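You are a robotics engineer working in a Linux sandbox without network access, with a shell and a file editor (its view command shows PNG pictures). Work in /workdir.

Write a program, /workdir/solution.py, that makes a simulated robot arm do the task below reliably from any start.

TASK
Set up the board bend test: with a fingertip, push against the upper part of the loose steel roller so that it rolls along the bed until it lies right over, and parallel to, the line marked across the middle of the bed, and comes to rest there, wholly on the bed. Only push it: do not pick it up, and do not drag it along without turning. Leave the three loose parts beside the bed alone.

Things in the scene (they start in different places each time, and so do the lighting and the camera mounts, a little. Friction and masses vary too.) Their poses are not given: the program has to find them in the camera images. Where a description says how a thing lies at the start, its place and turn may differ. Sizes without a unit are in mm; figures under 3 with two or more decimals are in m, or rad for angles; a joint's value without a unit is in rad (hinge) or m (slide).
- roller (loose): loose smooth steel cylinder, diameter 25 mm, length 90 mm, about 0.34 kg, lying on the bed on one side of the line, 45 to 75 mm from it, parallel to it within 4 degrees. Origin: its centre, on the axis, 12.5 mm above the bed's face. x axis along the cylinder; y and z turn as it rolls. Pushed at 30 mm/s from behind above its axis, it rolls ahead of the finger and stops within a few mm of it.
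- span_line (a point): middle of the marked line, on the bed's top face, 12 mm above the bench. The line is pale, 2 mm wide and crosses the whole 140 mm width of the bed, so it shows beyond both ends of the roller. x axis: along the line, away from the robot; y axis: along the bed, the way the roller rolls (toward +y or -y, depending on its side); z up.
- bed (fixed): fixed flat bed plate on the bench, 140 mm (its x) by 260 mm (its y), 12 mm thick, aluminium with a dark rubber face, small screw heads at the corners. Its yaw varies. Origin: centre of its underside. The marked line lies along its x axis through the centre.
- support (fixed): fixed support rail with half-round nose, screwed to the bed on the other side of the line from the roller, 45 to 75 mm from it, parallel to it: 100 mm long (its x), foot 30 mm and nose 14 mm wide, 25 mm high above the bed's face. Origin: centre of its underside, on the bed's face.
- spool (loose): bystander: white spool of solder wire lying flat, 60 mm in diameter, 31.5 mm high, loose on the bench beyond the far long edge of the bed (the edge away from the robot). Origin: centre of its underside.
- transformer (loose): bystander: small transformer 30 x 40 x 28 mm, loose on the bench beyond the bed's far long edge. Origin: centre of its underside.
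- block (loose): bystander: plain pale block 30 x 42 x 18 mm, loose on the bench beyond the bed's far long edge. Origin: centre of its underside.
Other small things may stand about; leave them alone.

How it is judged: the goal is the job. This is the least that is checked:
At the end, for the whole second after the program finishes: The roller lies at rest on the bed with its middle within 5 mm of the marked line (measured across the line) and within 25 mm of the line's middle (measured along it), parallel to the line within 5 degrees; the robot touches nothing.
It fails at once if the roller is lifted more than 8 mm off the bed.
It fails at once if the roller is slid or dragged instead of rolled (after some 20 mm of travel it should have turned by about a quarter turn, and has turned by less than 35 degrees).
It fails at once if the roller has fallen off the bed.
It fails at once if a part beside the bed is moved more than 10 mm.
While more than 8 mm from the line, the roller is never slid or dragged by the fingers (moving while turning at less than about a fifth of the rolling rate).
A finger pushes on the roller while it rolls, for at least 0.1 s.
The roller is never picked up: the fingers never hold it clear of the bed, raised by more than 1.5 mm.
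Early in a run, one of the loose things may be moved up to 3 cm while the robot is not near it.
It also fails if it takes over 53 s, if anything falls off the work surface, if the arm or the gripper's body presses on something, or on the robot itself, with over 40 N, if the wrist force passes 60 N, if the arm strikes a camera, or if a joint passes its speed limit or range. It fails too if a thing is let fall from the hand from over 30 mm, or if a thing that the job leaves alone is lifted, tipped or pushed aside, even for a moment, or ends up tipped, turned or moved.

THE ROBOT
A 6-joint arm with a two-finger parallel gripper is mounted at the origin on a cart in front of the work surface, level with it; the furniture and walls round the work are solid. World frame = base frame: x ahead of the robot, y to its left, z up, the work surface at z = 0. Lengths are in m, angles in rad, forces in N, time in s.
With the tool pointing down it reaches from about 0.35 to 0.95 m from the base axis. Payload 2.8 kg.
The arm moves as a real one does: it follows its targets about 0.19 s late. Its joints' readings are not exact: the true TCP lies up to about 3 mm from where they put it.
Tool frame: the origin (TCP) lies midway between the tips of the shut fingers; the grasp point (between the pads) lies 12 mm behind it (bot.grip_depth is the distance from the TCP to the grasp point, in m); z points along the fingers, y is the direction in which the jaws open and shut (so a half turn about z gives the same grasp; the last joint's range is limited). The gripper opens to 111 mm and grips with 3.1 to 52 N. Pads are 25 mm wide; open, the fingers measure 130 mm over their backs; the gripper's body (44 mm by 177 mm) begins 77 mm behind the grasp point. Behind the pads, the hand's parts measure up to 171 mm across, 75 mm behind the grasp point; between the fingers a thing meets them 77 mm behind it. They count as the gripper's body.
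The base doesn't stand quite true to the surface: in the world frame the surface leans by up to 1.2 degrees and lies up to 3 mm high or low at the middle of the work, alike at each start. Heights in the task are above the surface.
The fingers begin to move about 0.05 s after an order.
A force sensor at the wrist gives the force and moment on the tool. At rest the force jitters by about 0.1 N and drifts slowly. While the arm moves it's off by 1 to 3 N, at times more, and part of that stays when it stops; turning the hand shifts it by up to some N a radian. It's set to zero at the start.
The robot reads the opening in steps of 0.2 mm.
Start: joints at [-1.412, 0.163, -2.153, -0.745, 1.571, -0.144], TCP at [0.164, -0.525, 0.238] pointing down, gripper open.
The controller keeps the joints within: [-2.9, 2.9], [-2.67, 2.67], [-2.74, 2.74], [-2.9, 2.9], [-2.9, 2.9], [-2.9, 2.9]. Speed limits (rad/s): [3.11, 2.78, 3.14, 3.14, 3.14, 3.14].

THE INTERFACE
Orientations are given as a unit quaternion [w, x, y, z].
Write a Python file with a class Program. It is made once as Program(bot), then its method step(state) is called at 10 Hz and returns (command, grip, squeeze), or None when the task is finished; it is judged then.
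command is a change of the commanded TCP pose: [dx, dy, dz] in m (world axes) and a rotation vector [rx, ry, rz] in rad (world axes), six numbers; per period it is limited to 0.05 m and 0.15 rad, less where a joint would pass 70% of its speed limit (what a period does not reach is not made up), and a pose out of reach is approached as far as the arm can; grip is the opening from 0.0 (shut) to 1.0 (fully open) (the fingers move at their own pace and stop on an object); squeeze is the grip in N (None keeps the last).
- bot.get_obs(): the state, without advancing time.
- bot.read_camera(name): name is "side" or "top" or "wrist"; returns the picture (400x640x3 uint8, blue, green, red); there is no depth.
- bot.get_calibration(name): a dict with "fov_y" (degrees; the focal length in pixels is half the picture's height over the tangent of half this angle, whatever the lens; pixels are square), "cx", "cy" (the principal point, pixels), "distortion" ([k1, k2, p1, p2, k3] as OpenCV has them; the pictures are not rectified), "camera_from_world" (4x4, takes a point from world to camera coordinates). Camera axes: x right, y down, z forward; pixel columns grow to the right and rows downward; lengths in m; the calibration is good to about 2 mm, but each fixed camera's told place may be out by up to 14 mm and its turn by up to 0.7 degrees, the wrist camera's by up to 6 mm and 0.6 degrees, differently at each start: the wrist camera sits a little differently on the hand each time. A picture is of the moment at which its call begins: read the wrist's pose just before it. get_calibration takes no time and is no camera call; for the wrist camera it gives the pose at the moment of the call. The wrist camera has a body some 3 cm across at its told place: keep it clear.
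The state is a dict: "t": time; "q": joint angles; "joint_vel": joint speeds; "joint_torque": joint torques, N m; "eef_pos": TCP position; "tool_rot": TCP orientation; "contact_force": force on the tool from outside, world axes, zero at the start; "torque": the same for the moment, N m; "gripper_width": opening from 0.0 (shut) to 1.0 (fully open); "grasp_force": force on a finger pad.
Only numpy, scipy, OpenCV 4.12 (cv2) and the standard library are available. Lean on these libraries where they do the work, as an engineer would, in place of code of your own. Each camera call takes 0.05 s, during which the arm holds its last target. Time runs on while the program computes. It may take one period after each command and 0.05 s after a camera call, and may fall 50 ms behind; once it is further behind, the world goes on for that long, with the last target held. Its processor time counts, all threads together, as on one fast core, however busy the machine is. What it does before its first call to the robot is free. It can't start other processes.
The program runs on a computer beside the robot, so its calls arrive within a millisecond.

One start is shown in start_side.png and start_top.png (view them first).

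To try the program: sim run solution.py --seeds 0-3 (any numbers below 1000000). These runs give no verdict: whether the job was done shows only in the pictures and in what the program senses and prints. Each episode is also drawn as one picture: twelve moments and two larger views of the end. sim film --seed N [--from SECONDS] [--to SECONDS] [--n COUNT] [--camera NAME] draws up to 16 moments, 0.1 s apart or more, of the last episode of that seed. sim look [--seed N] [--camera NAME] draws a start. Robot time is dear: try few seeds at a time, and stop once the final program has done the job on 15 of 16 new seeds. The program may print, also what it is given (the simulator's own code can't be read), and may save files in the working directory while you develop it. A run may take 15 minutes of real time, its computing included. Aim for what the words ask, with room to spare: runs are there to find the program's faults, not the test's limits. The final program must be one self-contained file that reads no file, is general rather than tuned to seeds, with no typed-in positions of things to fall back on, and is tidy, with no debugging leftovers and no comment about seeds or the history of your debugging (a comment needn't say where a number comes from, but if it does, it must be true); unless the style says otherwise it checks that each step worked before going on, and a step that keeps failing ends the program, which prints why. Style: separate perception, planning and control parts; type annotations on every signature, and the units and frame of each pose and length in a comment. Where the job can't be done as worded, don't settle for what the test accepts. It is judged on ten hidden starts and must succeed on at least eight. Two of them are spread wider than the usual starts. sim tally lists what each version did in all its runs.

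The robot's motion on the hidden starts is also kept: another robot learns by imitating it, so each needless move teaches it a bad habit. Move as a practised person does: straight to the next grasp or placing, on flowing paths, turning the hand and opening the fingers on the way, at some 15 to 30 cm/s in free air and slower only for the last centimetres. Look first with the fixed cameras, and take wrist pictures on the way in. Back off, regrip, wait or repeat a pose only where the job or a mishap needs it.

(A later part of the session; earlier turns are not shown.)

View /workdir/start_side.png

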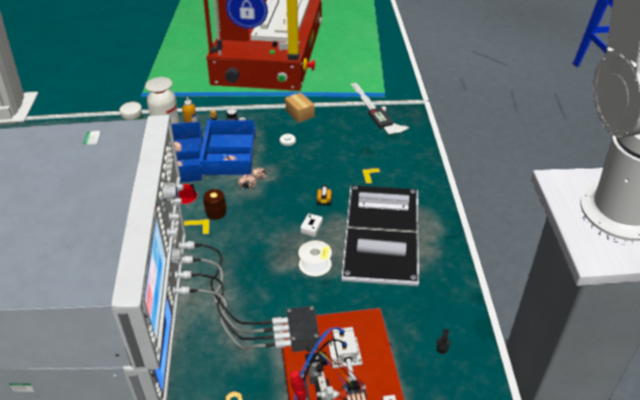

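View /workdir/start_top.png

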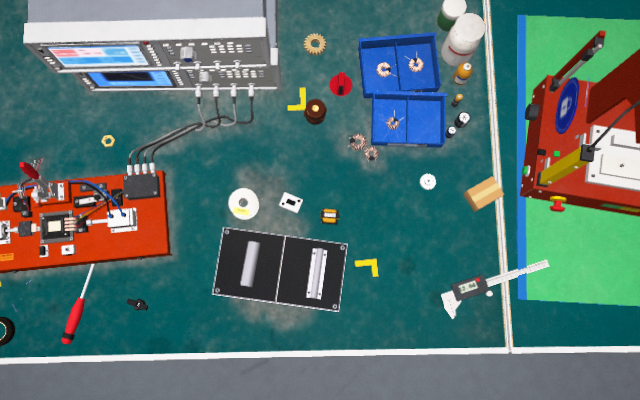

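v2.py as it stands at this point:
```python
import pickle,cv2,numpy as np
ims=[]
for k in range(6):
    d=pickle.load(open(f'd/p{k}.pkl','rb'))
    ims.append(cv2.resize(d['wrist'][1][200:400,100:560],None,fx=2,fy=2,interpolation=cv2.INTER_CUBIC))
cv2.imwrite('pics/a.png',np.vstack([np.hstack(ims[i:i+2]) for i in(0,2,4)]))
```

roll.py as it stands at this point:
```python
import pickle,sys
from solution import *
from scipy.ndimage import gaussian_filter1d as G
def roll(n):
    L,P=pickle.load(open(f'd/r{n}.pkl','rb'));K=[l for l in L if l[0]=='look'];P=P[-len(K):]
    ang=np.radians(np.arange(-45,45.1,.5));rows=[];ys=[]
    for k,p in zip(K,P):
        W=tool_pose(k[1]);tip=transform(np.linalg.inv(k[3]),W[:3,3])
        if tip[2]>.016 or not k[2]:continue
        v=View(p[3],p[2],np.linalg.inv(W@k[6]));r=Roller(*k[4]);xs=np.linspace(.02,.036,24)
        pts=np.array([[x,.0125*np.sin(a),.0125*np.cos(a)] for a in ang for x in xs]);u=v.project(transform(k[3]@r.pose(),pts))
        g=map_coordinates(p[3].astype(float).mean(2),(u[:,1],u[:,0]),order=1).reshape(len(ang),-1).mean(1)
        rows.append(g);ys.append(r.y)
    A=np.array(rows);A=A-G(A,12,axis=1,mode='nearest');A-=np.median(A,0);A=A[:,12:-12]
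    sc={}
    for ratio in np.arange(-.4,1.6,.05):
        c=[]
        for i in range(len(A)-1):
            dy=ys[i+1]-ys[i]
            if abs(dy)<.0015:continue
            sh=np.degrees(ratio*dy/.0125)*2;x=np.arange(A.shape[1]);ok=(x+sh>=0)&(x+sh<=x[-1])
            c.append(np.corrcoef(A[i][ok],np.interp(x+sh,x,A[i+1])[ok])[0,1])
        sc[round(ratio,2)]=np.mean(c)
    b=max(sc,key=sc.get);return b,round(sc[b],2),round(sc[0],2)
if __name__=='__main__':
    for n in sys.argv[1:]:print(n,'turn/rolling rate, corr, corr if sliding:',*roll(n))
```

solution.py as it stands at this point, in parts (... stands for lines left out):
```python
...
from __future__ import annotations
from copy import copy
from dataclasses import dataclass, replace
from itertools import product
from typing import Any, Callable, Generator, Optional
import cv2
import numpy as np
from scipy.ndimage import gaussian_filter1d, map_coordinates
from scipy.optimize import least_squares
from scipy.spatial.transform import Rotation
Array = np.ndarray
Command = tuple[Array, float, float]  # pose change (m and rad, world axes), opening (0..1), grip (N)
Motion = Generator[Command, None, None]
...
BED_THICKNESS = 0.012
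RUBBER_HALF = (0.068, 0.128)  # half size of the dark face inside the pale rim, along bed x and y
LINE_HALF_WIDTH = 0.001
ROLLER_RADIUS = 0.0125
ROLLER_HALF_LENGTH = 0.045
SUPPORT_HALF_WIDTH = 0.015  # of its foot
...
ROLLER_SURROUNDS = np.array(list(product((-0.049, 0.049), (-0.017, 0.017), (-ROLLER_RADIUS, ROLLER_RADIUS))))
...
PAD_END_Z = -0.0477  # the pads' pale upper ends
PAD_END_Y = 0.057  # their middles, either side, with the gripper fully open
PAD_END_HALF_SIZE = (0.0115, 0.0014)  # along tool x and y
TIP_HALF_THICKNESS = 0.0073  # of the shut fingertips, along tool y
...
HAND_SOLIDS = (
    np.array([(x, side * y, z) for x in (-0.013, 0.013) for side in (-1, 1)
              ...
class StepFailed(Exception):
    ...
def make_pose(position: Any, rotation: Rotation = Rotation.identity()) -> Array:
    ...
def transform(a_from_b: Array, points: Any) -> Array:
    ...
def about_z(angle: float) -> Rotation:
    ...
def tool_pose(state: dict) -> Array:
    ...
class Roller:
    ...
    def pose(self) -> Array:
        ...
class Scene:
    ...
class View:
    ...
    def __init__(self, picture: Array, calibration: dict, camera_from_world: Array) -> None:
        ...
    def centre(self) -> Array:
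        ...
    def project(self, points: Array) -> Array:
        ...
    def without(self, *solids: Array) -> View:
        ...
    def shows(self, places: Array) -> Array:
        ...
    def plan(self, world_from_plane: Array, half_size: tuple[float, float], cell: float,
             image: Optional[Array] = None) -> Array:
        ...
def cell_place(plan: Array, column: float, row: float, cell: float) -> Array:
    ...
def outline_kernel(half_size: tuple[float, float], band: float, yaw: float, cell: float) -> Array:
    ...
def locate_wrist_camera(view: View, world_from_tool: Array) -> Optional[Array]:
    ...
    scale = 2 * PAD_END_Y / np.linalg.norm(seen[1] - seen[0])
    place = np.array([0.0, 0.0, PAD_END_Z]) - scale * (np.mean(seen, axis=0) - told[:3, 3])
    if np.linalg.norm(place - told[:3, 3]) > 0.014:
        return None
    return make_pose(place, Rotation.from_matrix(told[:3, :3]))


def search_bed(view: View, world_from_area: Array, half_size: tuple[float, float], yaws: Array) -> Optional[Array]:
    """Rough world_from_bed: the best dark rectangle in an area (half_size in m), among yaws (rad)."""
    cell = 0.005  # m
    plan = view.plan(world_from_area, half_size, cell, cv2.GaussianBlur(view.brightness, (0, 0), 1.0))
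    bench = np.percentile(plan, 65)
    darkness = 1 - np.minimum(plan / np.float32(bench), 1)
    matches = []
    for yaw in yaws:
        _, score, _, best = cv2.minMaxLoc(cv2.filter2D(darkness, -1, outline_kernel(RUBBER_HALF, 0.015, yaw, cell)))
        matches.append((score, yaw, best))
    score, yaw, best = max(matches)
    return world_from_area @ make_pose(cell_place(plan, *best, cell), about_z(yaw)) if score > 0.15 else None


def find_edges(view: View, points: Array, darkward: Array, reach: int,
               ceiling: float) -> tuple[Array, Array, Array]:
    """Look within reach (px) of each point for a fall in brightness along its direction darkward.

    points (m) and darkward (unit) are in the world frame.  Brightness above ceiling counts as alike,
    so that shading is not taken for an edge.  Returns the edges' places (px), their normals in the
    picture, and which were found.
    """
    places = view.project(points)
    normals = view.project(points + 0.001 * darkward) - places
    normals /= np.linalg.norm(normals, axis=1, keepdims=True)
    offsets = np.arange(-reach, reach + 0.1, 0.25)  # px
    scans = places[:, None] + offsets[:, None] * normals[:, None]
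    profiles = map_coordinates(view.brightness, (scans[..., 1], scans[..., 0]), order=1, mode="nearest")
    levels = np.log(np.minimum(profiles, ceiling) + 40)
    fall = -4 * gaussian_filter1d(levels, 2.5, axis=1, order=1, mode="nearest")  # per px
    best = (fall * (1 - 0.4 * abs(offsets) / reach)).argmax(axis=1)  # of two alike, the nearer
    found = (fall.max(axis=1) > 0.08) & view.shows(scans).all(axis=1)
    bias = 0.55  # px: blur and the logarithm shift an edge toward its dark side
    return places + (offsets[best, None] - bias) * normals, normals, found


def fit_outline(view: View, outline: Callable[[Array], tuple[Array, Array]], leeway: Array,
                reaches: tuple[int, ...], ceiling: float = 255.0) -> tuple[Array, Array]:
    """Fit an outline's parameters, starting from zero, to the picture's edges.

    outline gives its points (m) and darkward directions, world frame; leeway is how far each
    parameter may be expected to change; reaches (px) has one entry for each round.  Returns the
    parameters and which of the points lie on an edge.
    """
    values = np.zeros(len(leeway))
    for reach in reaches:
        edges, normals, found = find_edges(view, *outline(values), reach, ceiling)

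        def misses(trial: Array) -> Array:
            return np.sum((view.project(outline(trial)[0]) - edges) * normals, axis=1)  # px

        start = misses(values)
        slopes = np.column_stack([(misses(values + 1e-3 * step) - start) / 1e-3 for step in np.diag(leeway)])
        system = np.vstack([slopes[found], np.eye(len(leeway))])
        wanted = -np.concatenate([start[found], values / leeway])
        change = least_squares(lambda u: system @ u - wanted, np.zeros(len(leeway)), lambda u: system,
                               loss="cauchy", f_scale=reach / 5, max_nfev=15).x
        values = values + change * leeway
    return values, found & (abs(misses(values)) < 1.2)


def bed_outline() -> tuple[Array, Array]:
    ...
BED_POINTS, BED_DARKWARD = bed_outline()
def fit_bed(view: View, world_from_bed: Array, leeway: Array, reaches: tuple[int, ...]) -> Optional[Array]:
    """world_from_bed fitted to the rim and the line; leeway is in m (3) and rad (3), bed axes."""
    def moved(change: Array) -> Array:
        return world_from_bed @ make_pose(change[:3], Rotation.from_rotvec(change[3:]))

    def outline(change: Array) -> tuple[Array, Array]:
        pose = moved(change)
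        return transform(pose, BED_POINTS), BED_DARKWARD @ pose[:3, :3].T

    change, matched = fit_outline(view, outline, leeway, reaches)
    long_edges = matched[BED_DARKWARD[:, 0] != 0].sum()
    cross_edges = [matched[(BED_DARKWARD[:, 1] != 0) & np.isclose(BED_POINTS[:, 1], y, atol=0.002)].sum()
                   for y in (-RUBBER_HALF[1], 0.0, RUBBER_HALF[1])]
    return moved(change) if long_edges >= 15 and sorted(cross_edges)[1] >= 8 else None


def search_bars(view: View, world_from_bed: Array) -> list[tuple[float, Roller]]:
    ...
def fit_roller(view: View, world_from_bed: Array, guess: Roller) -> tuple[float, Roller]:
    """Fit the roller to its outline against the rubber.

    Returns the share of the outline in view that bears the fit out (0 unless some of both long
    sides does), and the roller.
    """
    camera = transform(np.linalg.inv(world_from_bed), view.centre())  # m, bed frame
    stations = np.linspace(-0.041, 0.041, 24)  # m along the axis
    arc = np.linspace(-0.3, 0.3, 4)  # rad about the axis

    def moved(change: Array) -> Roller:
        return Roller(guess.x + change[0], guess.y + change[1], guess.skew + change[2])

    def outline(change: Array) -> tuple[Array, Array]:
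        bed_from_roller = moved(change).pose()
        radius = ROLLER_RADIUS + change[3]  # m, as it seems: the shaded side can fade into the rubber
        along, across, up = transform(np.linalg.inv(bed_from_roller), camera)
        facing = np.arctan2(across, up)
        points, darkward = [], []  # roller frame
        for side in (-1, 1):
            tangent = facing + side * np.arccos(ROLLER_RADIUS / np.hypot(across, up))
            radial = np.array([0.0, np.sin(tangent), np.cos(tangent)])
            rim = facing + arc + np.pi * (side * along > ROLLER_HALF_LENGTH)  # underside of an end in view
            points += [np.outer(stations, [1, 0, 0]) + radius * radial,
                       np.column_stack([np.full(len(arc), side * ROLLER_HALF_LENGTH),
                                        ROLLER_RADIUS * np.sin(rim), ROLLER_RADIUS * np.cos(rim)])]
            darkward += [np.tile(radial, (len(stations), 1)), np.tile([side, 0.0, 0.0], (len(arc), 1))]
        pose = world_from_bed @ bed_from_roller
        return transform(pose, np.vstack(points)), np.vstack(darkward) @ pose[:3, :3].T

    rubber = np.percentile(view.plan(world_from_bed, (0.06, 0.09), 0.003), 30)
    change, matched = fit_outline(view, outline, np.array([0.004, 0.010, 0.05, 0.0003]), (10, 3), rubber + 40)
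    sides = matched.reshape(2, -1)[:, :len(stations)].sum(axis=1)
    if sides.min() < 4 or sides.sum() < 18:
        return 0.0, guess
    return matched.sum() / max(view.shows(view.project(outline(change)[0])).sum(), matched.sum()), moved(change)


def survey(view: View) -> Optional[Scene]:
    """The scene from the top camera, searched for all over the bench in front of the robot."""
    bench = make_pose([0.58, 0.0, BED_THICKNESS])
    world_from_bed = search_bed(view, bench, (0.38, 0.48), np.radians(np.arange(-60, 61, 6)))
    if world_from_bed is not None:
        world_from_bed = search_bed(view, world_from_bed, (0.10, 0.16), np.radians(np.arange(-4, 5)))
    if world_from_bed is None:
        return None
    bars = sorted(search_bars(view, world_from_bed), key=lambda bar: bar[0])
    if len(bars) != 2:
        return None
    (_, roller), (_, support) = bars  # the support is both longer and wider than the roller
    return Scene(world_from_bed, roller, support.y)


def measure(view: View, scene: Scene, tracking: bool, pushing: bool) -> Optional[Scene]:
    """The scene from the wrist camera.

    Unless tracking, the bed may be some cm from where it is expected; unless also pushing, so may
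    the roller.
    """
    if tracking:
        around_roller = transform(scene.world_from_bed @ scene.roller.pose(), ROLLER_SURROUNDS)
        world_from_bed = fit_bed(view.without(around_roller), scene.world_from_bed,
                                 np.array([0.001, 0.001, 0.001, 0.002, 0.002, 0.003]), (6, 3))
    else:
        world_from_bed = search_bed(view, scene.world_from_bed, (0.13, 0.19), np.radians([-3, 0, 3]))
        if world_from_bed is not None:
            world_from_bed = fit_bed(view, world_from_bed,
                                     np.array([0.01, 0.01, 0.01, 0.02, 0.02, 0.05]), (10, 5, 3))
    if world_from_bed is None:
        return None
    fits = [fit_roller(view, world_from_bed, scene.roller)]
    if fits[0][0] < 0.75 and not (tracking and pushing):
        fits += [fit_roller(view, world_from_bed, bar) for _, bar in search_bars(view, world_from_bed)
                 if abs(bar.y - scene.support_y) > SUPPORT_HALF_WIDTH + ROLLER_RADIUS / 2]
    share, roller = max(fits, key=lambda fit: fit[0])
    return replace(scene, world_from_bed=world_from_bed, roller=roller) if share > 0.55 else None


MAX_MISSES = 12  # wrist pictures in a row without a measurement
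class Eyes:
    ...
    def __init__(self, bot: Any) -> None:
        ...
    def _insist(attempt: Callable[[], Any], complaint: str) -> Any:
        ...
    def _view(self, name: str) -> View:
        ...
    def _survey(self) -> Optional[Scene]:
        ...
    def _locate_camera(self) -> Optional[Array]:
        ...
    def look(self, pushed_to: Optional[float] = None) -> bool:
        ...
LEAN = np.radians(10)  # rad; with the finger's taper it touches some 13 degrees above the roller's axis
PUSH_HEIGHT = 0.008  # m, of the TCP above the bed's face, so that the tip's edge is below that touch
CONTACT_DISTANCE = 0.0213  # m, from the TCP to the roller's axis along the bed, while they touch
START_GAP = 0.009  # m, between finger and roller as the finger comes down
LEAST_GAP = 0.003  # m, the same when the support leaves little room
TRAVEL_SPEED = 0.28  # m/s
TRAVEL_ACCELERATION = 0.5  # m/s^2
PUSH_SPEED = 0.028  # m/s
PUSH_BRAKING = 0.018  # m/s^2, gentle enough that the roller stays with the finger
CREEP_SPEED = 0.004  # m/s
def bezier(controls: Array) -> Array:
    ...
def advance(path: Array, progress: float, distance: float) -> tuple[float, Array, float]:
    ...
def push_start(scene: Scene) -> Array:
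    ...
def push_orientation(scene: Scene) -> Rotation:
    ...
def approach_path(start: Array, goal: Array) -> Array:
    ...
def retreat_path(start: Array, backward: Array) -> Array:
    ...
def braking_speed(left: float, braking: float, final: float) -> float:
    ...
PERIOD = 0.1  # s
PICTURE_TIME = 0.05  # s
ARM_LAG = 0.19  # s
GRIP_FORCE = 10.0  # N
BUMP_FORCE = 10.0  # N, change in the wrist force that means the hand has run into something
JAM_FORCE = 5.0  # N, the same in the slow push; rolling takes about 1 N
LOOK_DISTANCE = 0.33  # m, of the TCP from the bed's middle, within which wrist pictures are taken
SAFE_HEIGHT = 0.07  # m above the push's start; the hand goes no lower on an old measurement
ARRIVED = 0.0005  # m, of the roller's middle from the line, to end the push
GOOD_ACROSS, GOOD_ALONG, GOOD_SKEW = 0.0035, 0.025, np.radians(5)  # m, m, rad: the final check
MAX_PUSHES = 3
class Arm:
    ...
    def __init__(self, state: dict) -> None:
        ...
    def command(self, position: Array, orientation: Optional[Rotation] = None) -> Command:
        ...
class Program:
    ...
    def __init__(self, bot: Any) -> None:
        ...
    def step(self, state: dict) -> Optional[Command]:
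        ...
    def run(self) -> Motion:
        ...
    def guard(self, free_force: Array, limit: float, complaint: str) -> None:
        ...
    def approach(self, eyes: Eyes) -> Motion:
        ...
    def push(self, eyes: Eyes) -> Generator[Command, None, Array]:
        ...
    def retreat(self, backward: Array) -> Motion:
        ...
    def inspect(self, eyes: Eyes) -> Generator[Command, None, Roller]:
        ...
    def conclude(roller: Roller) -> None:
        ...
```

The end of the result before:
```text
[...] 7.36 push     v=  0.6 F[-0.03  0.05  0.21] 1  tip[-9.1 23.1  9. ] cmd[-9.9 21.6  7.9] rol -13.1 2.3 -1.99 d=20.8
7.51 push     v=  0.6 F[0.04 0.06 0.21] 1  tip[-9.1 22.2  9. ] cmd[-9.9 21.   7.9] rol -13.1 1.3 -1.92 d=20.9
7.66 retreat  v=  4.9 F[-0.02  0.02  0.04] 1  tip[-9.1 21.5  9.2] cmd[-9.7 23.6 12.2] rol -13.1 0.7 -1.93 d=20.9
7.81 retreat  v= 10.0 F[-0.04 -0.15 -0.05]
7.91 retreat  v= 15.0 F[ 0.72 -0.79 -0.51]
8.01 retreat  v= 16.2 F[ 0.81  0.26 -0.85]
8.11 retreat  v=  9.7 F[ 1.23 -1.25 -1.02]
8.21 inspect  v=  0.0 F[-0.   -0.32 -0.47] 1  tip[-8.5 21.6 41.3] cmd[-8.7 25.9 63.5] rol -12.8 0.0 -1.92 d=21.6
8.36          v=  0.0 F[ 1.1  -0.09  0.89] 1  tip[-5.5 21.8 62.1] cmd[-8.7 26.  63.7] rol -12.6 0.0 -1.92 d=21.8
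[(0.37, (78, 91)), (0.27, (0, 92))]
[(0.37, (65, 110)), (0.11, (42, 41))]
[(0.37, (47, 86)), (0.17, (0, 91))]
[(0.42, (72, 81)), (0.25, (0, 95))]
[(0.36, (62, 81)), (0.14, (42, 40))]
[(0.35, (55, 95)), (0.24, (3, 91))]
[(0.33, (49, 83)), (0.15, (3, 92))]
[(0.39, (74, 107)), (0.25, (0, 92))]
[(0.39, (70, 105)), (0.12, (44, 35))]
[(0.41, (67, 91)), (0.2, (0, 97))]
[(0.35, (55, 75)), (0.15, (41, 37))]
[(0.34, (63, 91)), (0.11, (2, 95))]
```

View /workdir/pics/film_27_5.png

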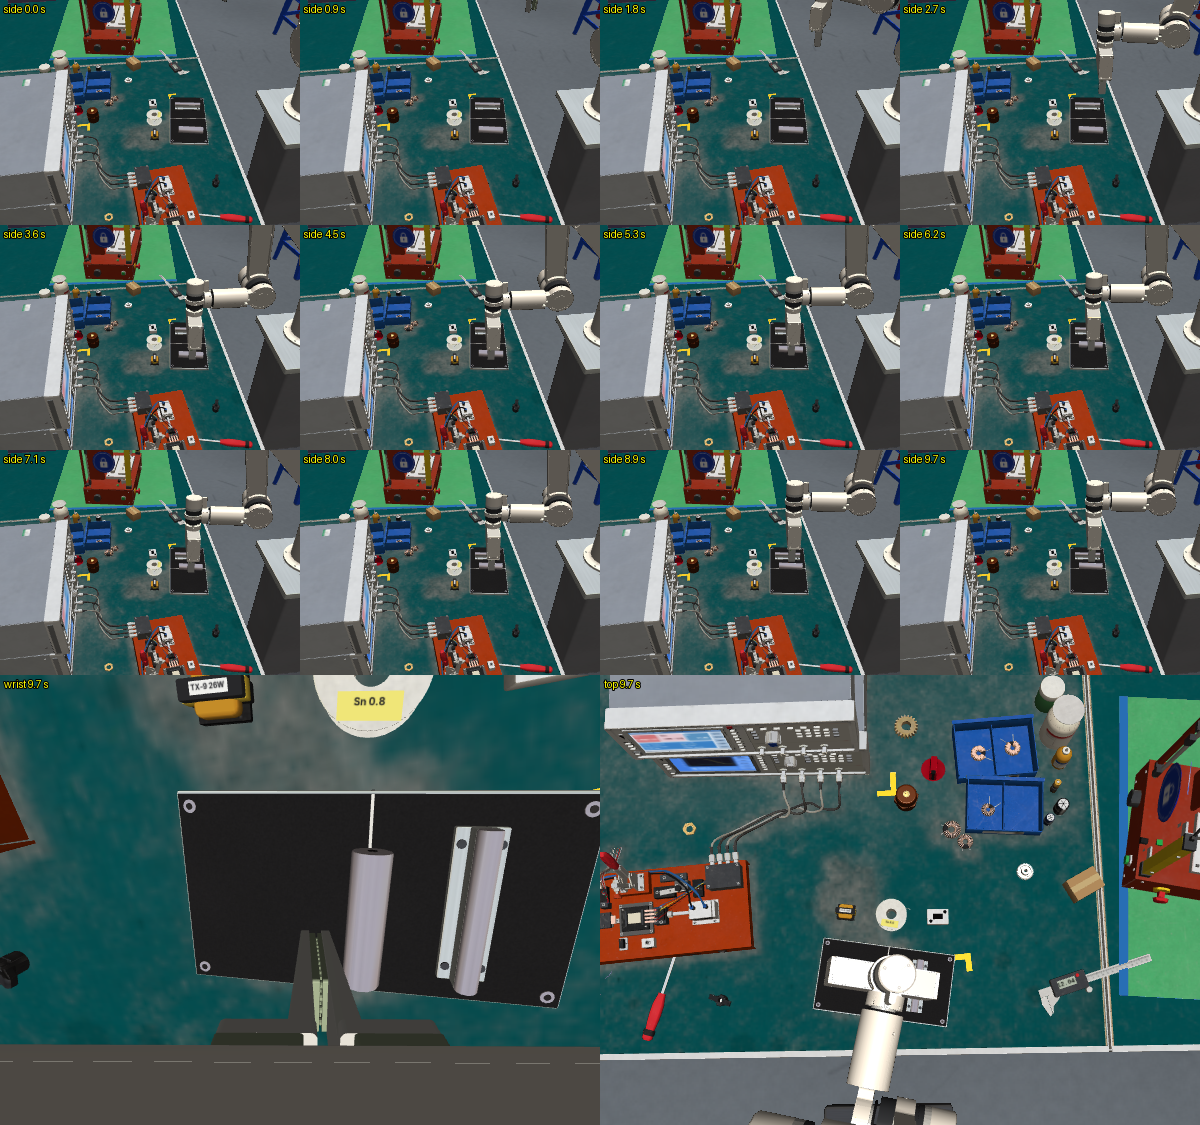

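```bash
cd /workdir; python3 - <<'E'
s=open('solution.py').read()
i=s.index("def search_bed");j=s.index("def find_edges")
s=s[:i]+'''def search_bed(view: View, world_from_area: Array, half_size: tuple[float, float], yaws: Array) -> Optional[Array]:
    """Rough world_from_bed: the best dark rectangle in an area (half_size in m), among yaws (rad)."""
    cell = 0.005  # m
    plan = view.plan(world_from_area, half_size, cell, cv2.GaussianBlur(view.brightness, (0, 0), 1.0))
    bench = np.percentile(plan, 65)
    darkness = 1 - np.minimum(plan / np.float32(bench), 1)
    columns, rows = (round(half / cell) for half in RUBBER_HALF)
    wholly_inside = np.zeros(plan.shape, np.uint8)
    wholly_inside[rows:-rows, columns:-columns] = 1
    matches = []
    for yaw in yaws:
        scores = cv2.filter2D(darkness, -1, outline_kernel(RUBBER_HALF, 0.015, yaw, cell))
        _, score, _, best = cv2.minMaxLoc(scores, wholly_inside)
        matches.append((score, yaw, best))
    score, yaw, best = max(matches)
    return world_from_area @ make_pose(cell_place(plan, *best, cell), about_z(yaw)) if score > 0.15 else None


'''+s[j:]
s=s.replace("make_pose([0.58, 0.0, BED_THICKNESS])","make_pose([0.60, 0.0, BED_THICKNESS])  # the middle of the arm's reach").replace("(0.38, 0.48)","(0.34, 0.48)").replace("# the middle of the arm's reach","# world frame: middle of the area searched")
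open('solution.py','w').write(s)
E
cat > st.py <<'E'
import pickle
from solution import *
rng=np.random.default_rng(0)
for k in range(12):
    d=pickle.load(open(f'd/p{k}.pkl','rb'));c,im=d['top'];s=survey(View(im,c,c['camera_from_world']));o=[]
    for g,gam in((.5,1),(1.5,1),(1,1.5),(1,.7)):
        j=np.clip(255*(im/255.)**gam*g+rng.normal(0,3,im.shape),0,255).astype(np.uint8);t=survey(View(j,c,c['camera_from_world']))
        c2,im2=d['wrist'];W=tool_pose(d['obs']);j=np.clip(255*(im2/255.)**gam*g+rng.normal(0,3,im2.shape),0,255).astype(np.uint8)
        a=locate_wrist_camera(View(im2,c2,c2['camera_from_world']),W);b=locate_wrist_camera(View(j,c2,c2['camera_from_world']),W)
        o.append((t and round((t.roller.y-s.roller.y)*1e3), None if b is None else round(abs(a-b).max()*1e3,1)))
    print(k,round(s.roller.y*1e3),o)
for n in(7,9,10,11,12):
    L,P=pickle.load(open(f'd/r{n}.pkl','rb'));K=[l for l in L if l[0]=='look'];P=P[-len(K):];res={'ok':0,'miss':0,'bad':0}
    for k,p in list(zip(K,P))[:12]:
        W=tool_pose(k[1])
        if not k[2] or W[2,3]<.05:continue
        r=Roller(*k[4])
        for t in range(12):
            g,gam=[(1,1),(.55,1),(1.4,1)][t%3]
            v=View(np.clip(p[3]*g,0,255).astype(np.uint8) if g!=1 else p[3],p[2],np.linalg.inv(W@k[6])).without(*[transform(W,h) for h in HAND_SOLIDS])
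            a=rng.uniform(0,6.28);m=rng.uniform(.005,.03);tr=t<6
            B=k[3] if tr else k[3]@make_pose(np.r_[rng.uniform(-.03,.03,2),rng.uniform(-.004,.01)],Rotation.from_rotvec(rng.uniform(-1,1,3)*[.02,.02,.04]))
            s=measure(v,Scene(B,Roller(r.x+m*np.cos(a),r.y+m*np.sin(a),r.skew+rng.uniform(-.05,.05)),k[5]),tr,False)
            if s is None:res['miss']+=1;continue
            e=abs(push_start(s)-push_start(Scene(k[3],r,k[5])))*1e3
            if e[1]>4 or e[2]>4 or e[0]>9:res['bad']+=1;print('  bad',n,round(k[1]['t'],2),tr,g,e.round(1))
            else:res['ok']+=1
    print(n,res)
E
OMP_NUM_THREADS=1 python3 st.py
```

```text
0 -48 [(0, np.float64(0.2)), (0, np.float64(0.0)), (0, np.float64(0.2)), (0, np.float64(0.1))]
1 -60 [(0, np.float64(0.1)), (0, np.float64(0.1)), (0, np.float64(0.1)), (0, np.float64(0.0))]
2 -64 [(0, np.float64(0.0)), (5, np.float64(0.2)), (0, np.float64(0.0)), (0, np.float64(0.0))]
3 -53 [(0, np.float64(0.0)), (0, np.float64(0.0)), (0, np.float64(0.1)), (0, np.float64(0.1))]
4 -64 [(0, np.float64(0.3)), (0, np.float64(0.1)), (0, np.float64(0.3)), (0, np.float64(0.0))]
5 74 [(0, np.float64(0.0)), (0, np.float64(0.0)), (0, np.float64(0.0)), (0, np.float64(0.0))]
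6 47 [(0, np.float64(0.0)), (0, np.float64(0.5)), (0, np.float64(0.2)), (0, np.float64(0.0))]
7 -51 [(0, np.float64(0.0)), (0, np.float64(0.2)), (0, np.float64(0.0)), (0, np.float64(0.1))]
8 58 [(0, np.float64(0.0)), (0, np.float64(0.2)), (5, np.float64(0.0)), (0, np.float64(0.0))]
9 60 [(0, np.float64(0.0)), (0, np.float64(0.2)), (0, np.float64(0.0)), (0, np.float64(0.0))]
10 64 [(0, np.float64(0.0)), (0, np.float64(0.0)), (0, np.float64(0.0)), (0, np.float64(0.0))]
11 -70 [(0, np.float64(0.0)), (0, np.float64(0.0)), (0, np.float64(0.0)), (0, np.float64(0.0))]
  bad 7 1.87 True 1 [20.4  8.9  0.7]
  bad 7 1.87 False 1 [22.7 10.   0.7]
  bad 7 1.87 False 1 [14.6  6.3  0.5]
  bad 7 2.02 True 0.55 [10.9  4.6  0.2]
  bad 7 2.02 False 0.55 [9.5 3.8 0. ]
  bad 7 2.02 False 1 [9.8 4.4 0.6]
  bad 7 2.17 True 1.4 [12.5  5.5  0.6]
  bad 7 2.32 False 1.4 [9.5 4.  0.1]
  bad 7 2.47 False 1 [13.7  6.   0.9]
  bad 7 2.62 True 1 [13.6  5.8  0.3]
  bad 7 2.77 True 1 [12.4  5.2  0.3]
  bad 7 2.77 True 0.55 [15.2  6.6  0.3]
  bad 7 2.77 False 0.55 [11.8  5.1  0.1]
7 {'ok': 77, 'miss': 6, 'bad': 13}
  bad 9 1.6 True 1.4 [11.9  3.5  0.1]
  bad 9 1.6 True 1 [13.1  4.   0.2]
  bad 9 1.6 True 0.55 [10.1  3.3  0.3]
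  bad 9 1.75 False 0.55 [14.9  4.5  0.1]
  bad 9 1.9 True 1 [11.3  3.4  0.2]
  bad 9 1.9 True 1.4 [15.2  4.8  0.7]
  bad 9 1.9 False 1 [13.8  3.9  0.5]
  bad 9 2.2 False 1 [14.2  4.4  0.3]
  bad 9 2.35 True 1 [15.8  4.8  0.3]
  bad 9 2.5 False 1 [ 44.3 109.2   4. ]
  bad 9 2.5 False 1.4 [ 44.2 109.2   4.1]
9 {'ok': 85, 'miss': 0, 'bad': 11}
  bad 10 1.61 False 0.55 [11.2  0.7  0.1]
  bad 10 1.61 False 1.4 [12.8  0.1  1.1]
  bad 10 1.91 True 1.4 [13.9  0.8  0.2]
  bad 10 1.91 False 1.4 [11.3  0.6  0.3]
  bad 10 2.21 True 1 [15.5  0.8  0.2]
  bad 10 2.36 True 1 [13.   0.7  0.2]
  bad 10 2.36 True 0.55 [15.1  0.8  0.3]
  bad 10 2.36 False 1.4 [12.9  0.7  0.1]
  bad 10 2.51 True 1.4 [14.4  0.8  0.4]
10 {'ok': 67, 'miss': 8, 'bad': 9}
  bad 11 1.81 True 1 [14.7  2.8  0.2]
  bad 11 2.26 True 1.4 [15.8  3.7  0.1]
  bad 11 2.56 False 1 [11.3  2.2  0. ]
  bad 11 2.71 True 0.55 [14.1  2.7  0.3]
  bad 11 2.86 False 0.55 [9.2 1.8 0.4]
  bad 11 2.86 False 1.4 [12.7  2.5  0.1]
  bad 11 3.01 True 0.55 [19.9  3.9  0.3]
  bad 11 3.01 False 0.55 [22.7  4.4  0.4]
  bad 11 3.01 False 1.4 [21.7  4.2  0.7]
  bad 11 3.16 True 1 [10.2  2.   0.2]
  bad 11 3.16 True 0.55 [13.2  2.5  0.3]
  bad 11 3.16 True 0.55 [17.4  3.5  0.4]
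  bad 11 3.16 False 0.55 [11.1  2.2  0.1]
  bad 11 3.31 True 1.4 [11.5  2.2  0.4]
  bad 11 3.31 True 1.4 [11.5  2.2  0.4]
  bad 11 3.31 False 1.4 [11.5  2.3  0.3]
11 {'ok': 126, 'miss': 2, 'bad': 16}
  bad 12 1.55 False 1.4 [10.9  3.5  0. ]
  bad 12 1.7 False 1.4 [11.6  3.7  0.3]
  bad 12 1.7 False 0.55 [10.   3.9  0.6]
  bad 12 1.85 True 0.55 [9.3 3.4 0.5]
  bad 12 2.0 True 1 [9.2 3.3 0.2]
  bad 12 2.0 False 1 [11.6  4.3  0.9]
  bad 12 2.0 False 1.4 [9.6 3.4 0.2]
  bad 12 2.15 True 1 [10.7  3.7  0.2]
  bad 12 2.3 True 1 [14.7  5.1  0.3]
  bad 12 2.45 True 0.55 [9.9 3.5 0.1]
  bad 12 2.45 False 1.4 [14.3  4.9  0.5]
  bad 12 2.6 False 1.4 [14.3  5.1  0.2]
12 {'ok': 79, 'miss': 5, 'bad': 12}
```

```bash
cd /workdir; sed -i 's/fits\[0\]\[0\] < 0.75/fits[0][0] < 0.95/' solution.py; sed -i 's/^for k in range(12):/for k in range(12*0):/; s/e.round(1))/e.round(1),s.roller if e[1]>20 else "",(s.world_from_bed-k[3])[:3,3].round(3),r if e[1]>20 else "",k[5])/;s/e\[1\]>4 or/e[1]>5 or/' st.py; sed -i 's/for t in range(12):/for t in range(24):/;s/tr=t<6/tr=t<9/' st.py; OMP_NUM_THREADS=1 python3 st.py
```

```text
  bad 7 1.87 True 0.55 [22.7  9.8  0.8]  [-0. -0.  0.]  0.07247875039644783
  bad 7 1.87 True 1 [21.5  9.4  0.8]  [ 0. -0.  0.]  0.07247875039644783
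  bad 7 1.87 False 1 [20.6  8.6  0.4]  [0. 0. 0.]  0.07247875039644783
  bad 7 1.87 False 0.55 [25.2 10.7  0.4]  [-0. -0.  0.]  0.07247875039644783
  bad 7 1.87 False 0.55 [10.7  4.1  0.3]  [ 0.    -0.     0.001]  0.07247875039644783
  bad 7 1.87 False 1 [17.   7.5  0.8]  [0. 0. 0.]  0.07247875039644783
  bad 7 1.87 False 1 [20.6  8.8  0.5]  [-0. -0.  0.]  0.07247875039644783
7 {'ok': 172, 'miss': 13, 'bad': 7}
  bad 9 2.35 False 0.55 [ 44.  110.    2.9] Roller(x=np.float64(0.0097313466969856), y=np.float64(-0.023264946347432067), skew=np.float64(-0.0019283124064867485)) [0.024 0.074 0.004] Roller(x=np.float64(-0.00017889669388702903), y=np.float64(-0.06378849891331113), skew=np.float64(-0.003980138868252876)) 0.059494905385735083
  bad 9 2.5 False 1 [ 44.2 109.3   4. ] Roller(x=np.float64(0.009815389608127589), y=np.float64(-0.02317507585280324), skew=np.float64(-7.696969222967948e-05)) [0.024 0.073 0.006] Roller(x=np.float64(-0.00026705664028619125), y=np.float64(-0.06385287514217228), skew=np.float64(-0.004587188846527098)) 0.059494905385735083
  bad 9 2.5 False 1 [ 44.1 109.3   4.1] Roller(x=np.float64(0.00981802696020623), y=np.float64(-0.02318590193127841), skew=np.float64(-0.0004709625461943624)) [0.024 0.073 0.006] Roller(x=np.float64(-0.00026705664028619125), y=np.float64(-0.06385287514217228), skew=np.float64(-0.004587188846527098)) 0.059494905385735083
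  bad 9 2.5 False 1 [ 44.3 109.2   4.1] Roller(x=np.float64(0.00980967898105353), y=np.float64(-0.023172575381782315), skew=np.float64(-0.0002861592869820469)) [0.024 0.073 0.006] Roller(x=np.float64(-0.00026705664028619125), y=np.float64(-0.06385287514217228), skew=np.float64(-0.004587188846527098)) 0.059494905385735083
  bad 9 2.5 False 0.55 [ 44.1 109.3   4.1] Roller(x=np.float64(0.009690425843401958), y=np.float64(-0.02314699705213963), skew=np.float64(-0.001068798960513359)) [0.024 0.073 0.006] Roller(x=np.float64(-0.00026705664028619125), y=np.float64(-0.06385287514217228), skew=np.float64(-0.004587188846527098)) 0.059494905385735083
  bad 9 2.5 False 1 [ 44.2 109.3   4. ] Roller(x=np.float64(0.009801188181873038), y=np.float64(-0.02317386533289766), skew=np.float64(-0.00023811004082784082)) [0.024 0.073 0.006] Roller(x=np.float64(-0.00026705664028619125), y=np.float64(-0.06385287514217228), skew=np.float64(-0.004587188846527098)) 0.059494905385735083
9 {'ok': 186, 'miss': 0, 'bad': 6}
10 {'ok': 147, 'miss': 21, 'bad': 0}
  bad 11 3.31 True 1.4 [11.5  2.2  0.4]  [-0. -0. -0.]  -0.06307509248522998
  bad 11 3.31 True 1.4 [11.5  2.2  0.4]  [-0. -0. -0.]  -0.06307509248522998
  bad 11 3.31 True 1.4 [11.5  2.2  0.4]  [-0. -0. -0.]  -0.06307509248522998
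  bad 11 3.31 False 1.4 [11.4  2.2  0.4]  [-0. -0. -0.]  -0.06307509248522998
11 {'ok': 280, 'miss': 4, 'bad': 4}
  bad 12 1.55 True 1 [12.3  4.4  0.4]  [-0. -0.  0.]  0.06467218420075335
  bad 12 1.55 True 1 [9.9 3.6 0.2]  [-0. -0.  0.]  0.06467218420075335
  bad 12 1.55 False 0.55 [10.5  3.3  0.1]  [-0. -0.  0.]  0.06467218420075335
  bad 12 1.55 False 1 [11.1  3.8  0.2]  [-0. -0.  0.]  0.06467218420075335
  bad 12 1.55 False 1 [19.4  6.8  0.4]  [-0. -0.  0.]  0.06467218420075335
  bad 12 1.55 False 1 [12.2  4.4  0.5]  [-0. -0.  0.]  0.06467218420075335
  bad 12 1.55 False 0.55 [19.1  6.2  0.1]  [-0. -0.  0.]  0.06467218420075335
  bad 12 2.6 False 0.55 [ 30.  110.4   2.6] Roller(x=np.float64(-0.004832502427438458), y=np.float64(-0.025572034494689352), skew=np.float64(0.0003100645208441964)) [ 0.024  0.083 -0.004] Roller(x=np.float64(-0.00027858415487784407), y=np.float64(-0.0529665630028028), skew=np.float64(-0.04338513079345634)) 0.06467218420075335
12 {'ok': 171, 'miss': 13, 'bad': 8}
```

```bash
cd /workdir; python3 - <<'E'
s=open('solution.py').read()
def rep(a,b):
    global s
    assert s.count(a)==1,a
    s=s.replace(a,b)
rep("ceiling: float = 255.0) -> tuple[Array, Array]:","ceiling: float = 255.0) -> tuple[Array, Array, float]:")
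rep('''    parameters and which of the points lie on an edge.''','''    parameters, which of the points lie on an edge, and their share of the points in view.''')
rep('''Returns the edges' places (px), their normals in the
    picture, and which were found.''','''Returns the edges' places (px), their normals in the
    picture, which were in view, and which were found.''')
rep("ceiling: float) -> tuple[Array, Array, Array]:","ceiling: float) -> tuple[Array, Array, Array, Array]:")
rep("    found = (fall.max(axis=1) > 0.08) & view.shows(scans).all(axis=1)\n","    in_view = view.shows(scans).all(axis=1)\n")
rep("* normals, normals, found\n","* normals, normals, in_view, in_view & (fall.max(axis=1) > 0.08)\n")
rep("edges, normals, found = ","edges, normals, in_view, found = ")
rep("    return values, found & (abs(misses(values)) < 1.2)\n","    matched = found & (abs(misses(values)) < 1.2)\n    return values, matched, matched.sum() / max(in_view.sum(), 1)\n")
rep("change, matched = fit_outline(view, outline, leeway","change, matched, share = fit_outline(view, outline, leeway")
rep("if long_edges >= 15 and","if share > 0.65 and long_edges >= 15 and")
rep("    change, matched = fit_outline(view, outline, np.array([0.004, 0.010, 0.05, 0.0003]), (10, 3), rubber + 40)","    leeway = np.array([0.004, 0.010, 0.05, 0.0003])\n    change, matched, share = fit_outline(view, outline, leeway, (10, 3), rubber + 40)")
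i=s.index("    if sides.min() < 4");j=s.index("def survey")
s=s[:i]+"    return share if sides.min() >= 4 and sides.sum() >= 18 else 0.0, moved(change)\n\n\n"+s[j:]
open('solution.py','w').write(s)
E
OMP_NUM_THREADS=1 python3 st.py | cut -c1-70
cat > sh.py <<'E'
import pickle,sys
import solution as so
from solution import *
of=so.fit_outline;ms={4:[],6:[]}
def fo(*A):
    r=of(*A);ms[len(r[0])].append(r[2]);return r
so.fit_outline=fo
for n in sys.argv[1:]:
    L,P=pickle.load(open(f'd/r{n}.pkl','rb'));K=[l for l in L if l[0]=='look'];c=P[0][2];s=survey(View(P[0][3],c,c['camera_from_world']));P=P[-len(K):];tr=False;o='';ms[6].clear()
    for k,p in zip(K,P):
        W=tool_pose(k[1]);v=View(p[3],p[2],np.linalg.inv(W@k[6])).without(*[transform(W,h) for h in HAND_SOLIDS])
        push=W[2,3]<.025
        if push:s=replace(s,roller=replace(s.roller,y=k[4][1]))
        m=measure(v,s,tr,push);tr=tr or m is not None;s=m or s;o+='#' if m else '.'
    print(n,o,np.round(ms[6][:3],2),round(min(ms[6][2:]),2))
E
python3 sh.py 1 2 3 7 9 10 11 12
```

```text
  bad 7 1.87 True 0.55 [22.7  9.8  0.8]  [-0. -0.  0.]  0.072478750396
  bad 7 1.87 True 1 [21.5  9.4  0.8]  [ 0. -0.  0.]  0.072478750396447
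  bad 7 1.87 False 1 [20.6  8.6  0.4]  [0. 0. 0.]  0.07247875039644783
  bad 7 1.87 False 0.55 [25.2 10.7  0.4]  [-0. -0.  0.]  0.07247875039
  bad 7 1.87 False 0.55 [10.7  4.1  0.3]  [ 0.    -0.     0.001]  0.07
  bad 7 1.87 False 1 [17.   7.5  0.8]  [0. 0. 0.]  0.07247875039644783
  bad 7 1.87 False 1 [20.6  8.8  0.5]  [-0. -0.  0.]  0.07247875039644
7 {'ok': 172, 'miss': 13, 'bad': 7}
9 {'ok': 186, 'miss': 6, 'bad': 0}
10 {'ok': 147, 'miss': 21, 'bad': 0}
  bad 11 3.31 True 1.4 [11.5  2.2  0.4]  [-0. -0. -0.]  -0.06307509248
  bad 11 3.31 True 1.4 [11.5  2.2  0.4]  [-0. -0. -0.]  -0.06307509248
  bad 11 3.31 True 1.4 [11.5  2.2  0.4]  [-0. -0. -0.]  -0.06307509248
  bad 11 3.31 False 1.4 [11.4  2.2  0.4]  [-0. -0. -0.]  -0.0630750924
11 {'ok': 280, 'miss': 4, 'bad': 4}
  bad 12 1.55 True 1 [12.3  4.4  0.4]  [-0. -0.  0.]  0.06467218420075
  bad 12 1.55 True 1 [9.9 3.6 0.2]  [-0. -0.  0.]  0.06467218420075335
  bad 12 1.55 False 0.55 [10.5  3.3  0.1]  [-0. -0.  0.]  0.0646721842
  bad 12 1.55 False 1 [11.1  3.8  0.2]  [-0. -0.  0.]  0.0646721842007
  bad 12 1.55 False 1 [19.4  6.8  0.4]  [-0. -0.  0.]  0.0646721842007
  bad 12 1.55 False 1 [12.2  4.4  0.5]  [-0. -0.  0.]  0.0646721842007
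  bad 12 1.55 False 0.55 [19.1  6.2  0.1]  [-0. -0.  0.]  0.0646721842
12 {'ok': 171, 'miss': 14, 'bad': 7}
1 .######################################################################## [1. 1. 1.] 0.98
2 ########################################################.......### [0.71 0.78 0.74] 0.73
3 ############################################################## [1. 1. 1.] 0.96
7 ################################# [1. 1. 1.] 0.99
9 ##################################### [1. 1. 1.] 1.0
10 ##################################### [1. 1. 1.] 1.0
11 ########################################### [1. 1. 1.] 0.99
12 ################################## [1. 1. 1.] 0.98
```

```bash
cd /workdir; cat > o.py <<'E'
import pickle,sys
from solution import *
L,P=pickle.load(open(f'd/r2.pkl','rb'));K=[l for l in L if l[0]=='look'];P=P[-len(K):];ims=[]
for i in(1,5,8,20):
    k,p=K[i],P[i];W=tool_pose(k[1]);v=View(p[3],p[2],np.linalg.inv(W@k[6]))
    im=cv2.resize(p[3],None,fx=1.5,fy=1.5,interpolation=cv2.INTER_CUBIC)
    for q in v.project(transform(k[3],BED_POINTS[::2])):cv2.circle(im,tuple(((q+.5)*1.5-.5).round().astype(int)),1,(0,0,255),-1)
    ims.append(im)
cv2.imwrite('pics/a.png',np.vstack([np.hstack(ims[:2]),np.hstack(ims[2:])]))
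E
python3 o.py
```

View /workdir/pics/a.png

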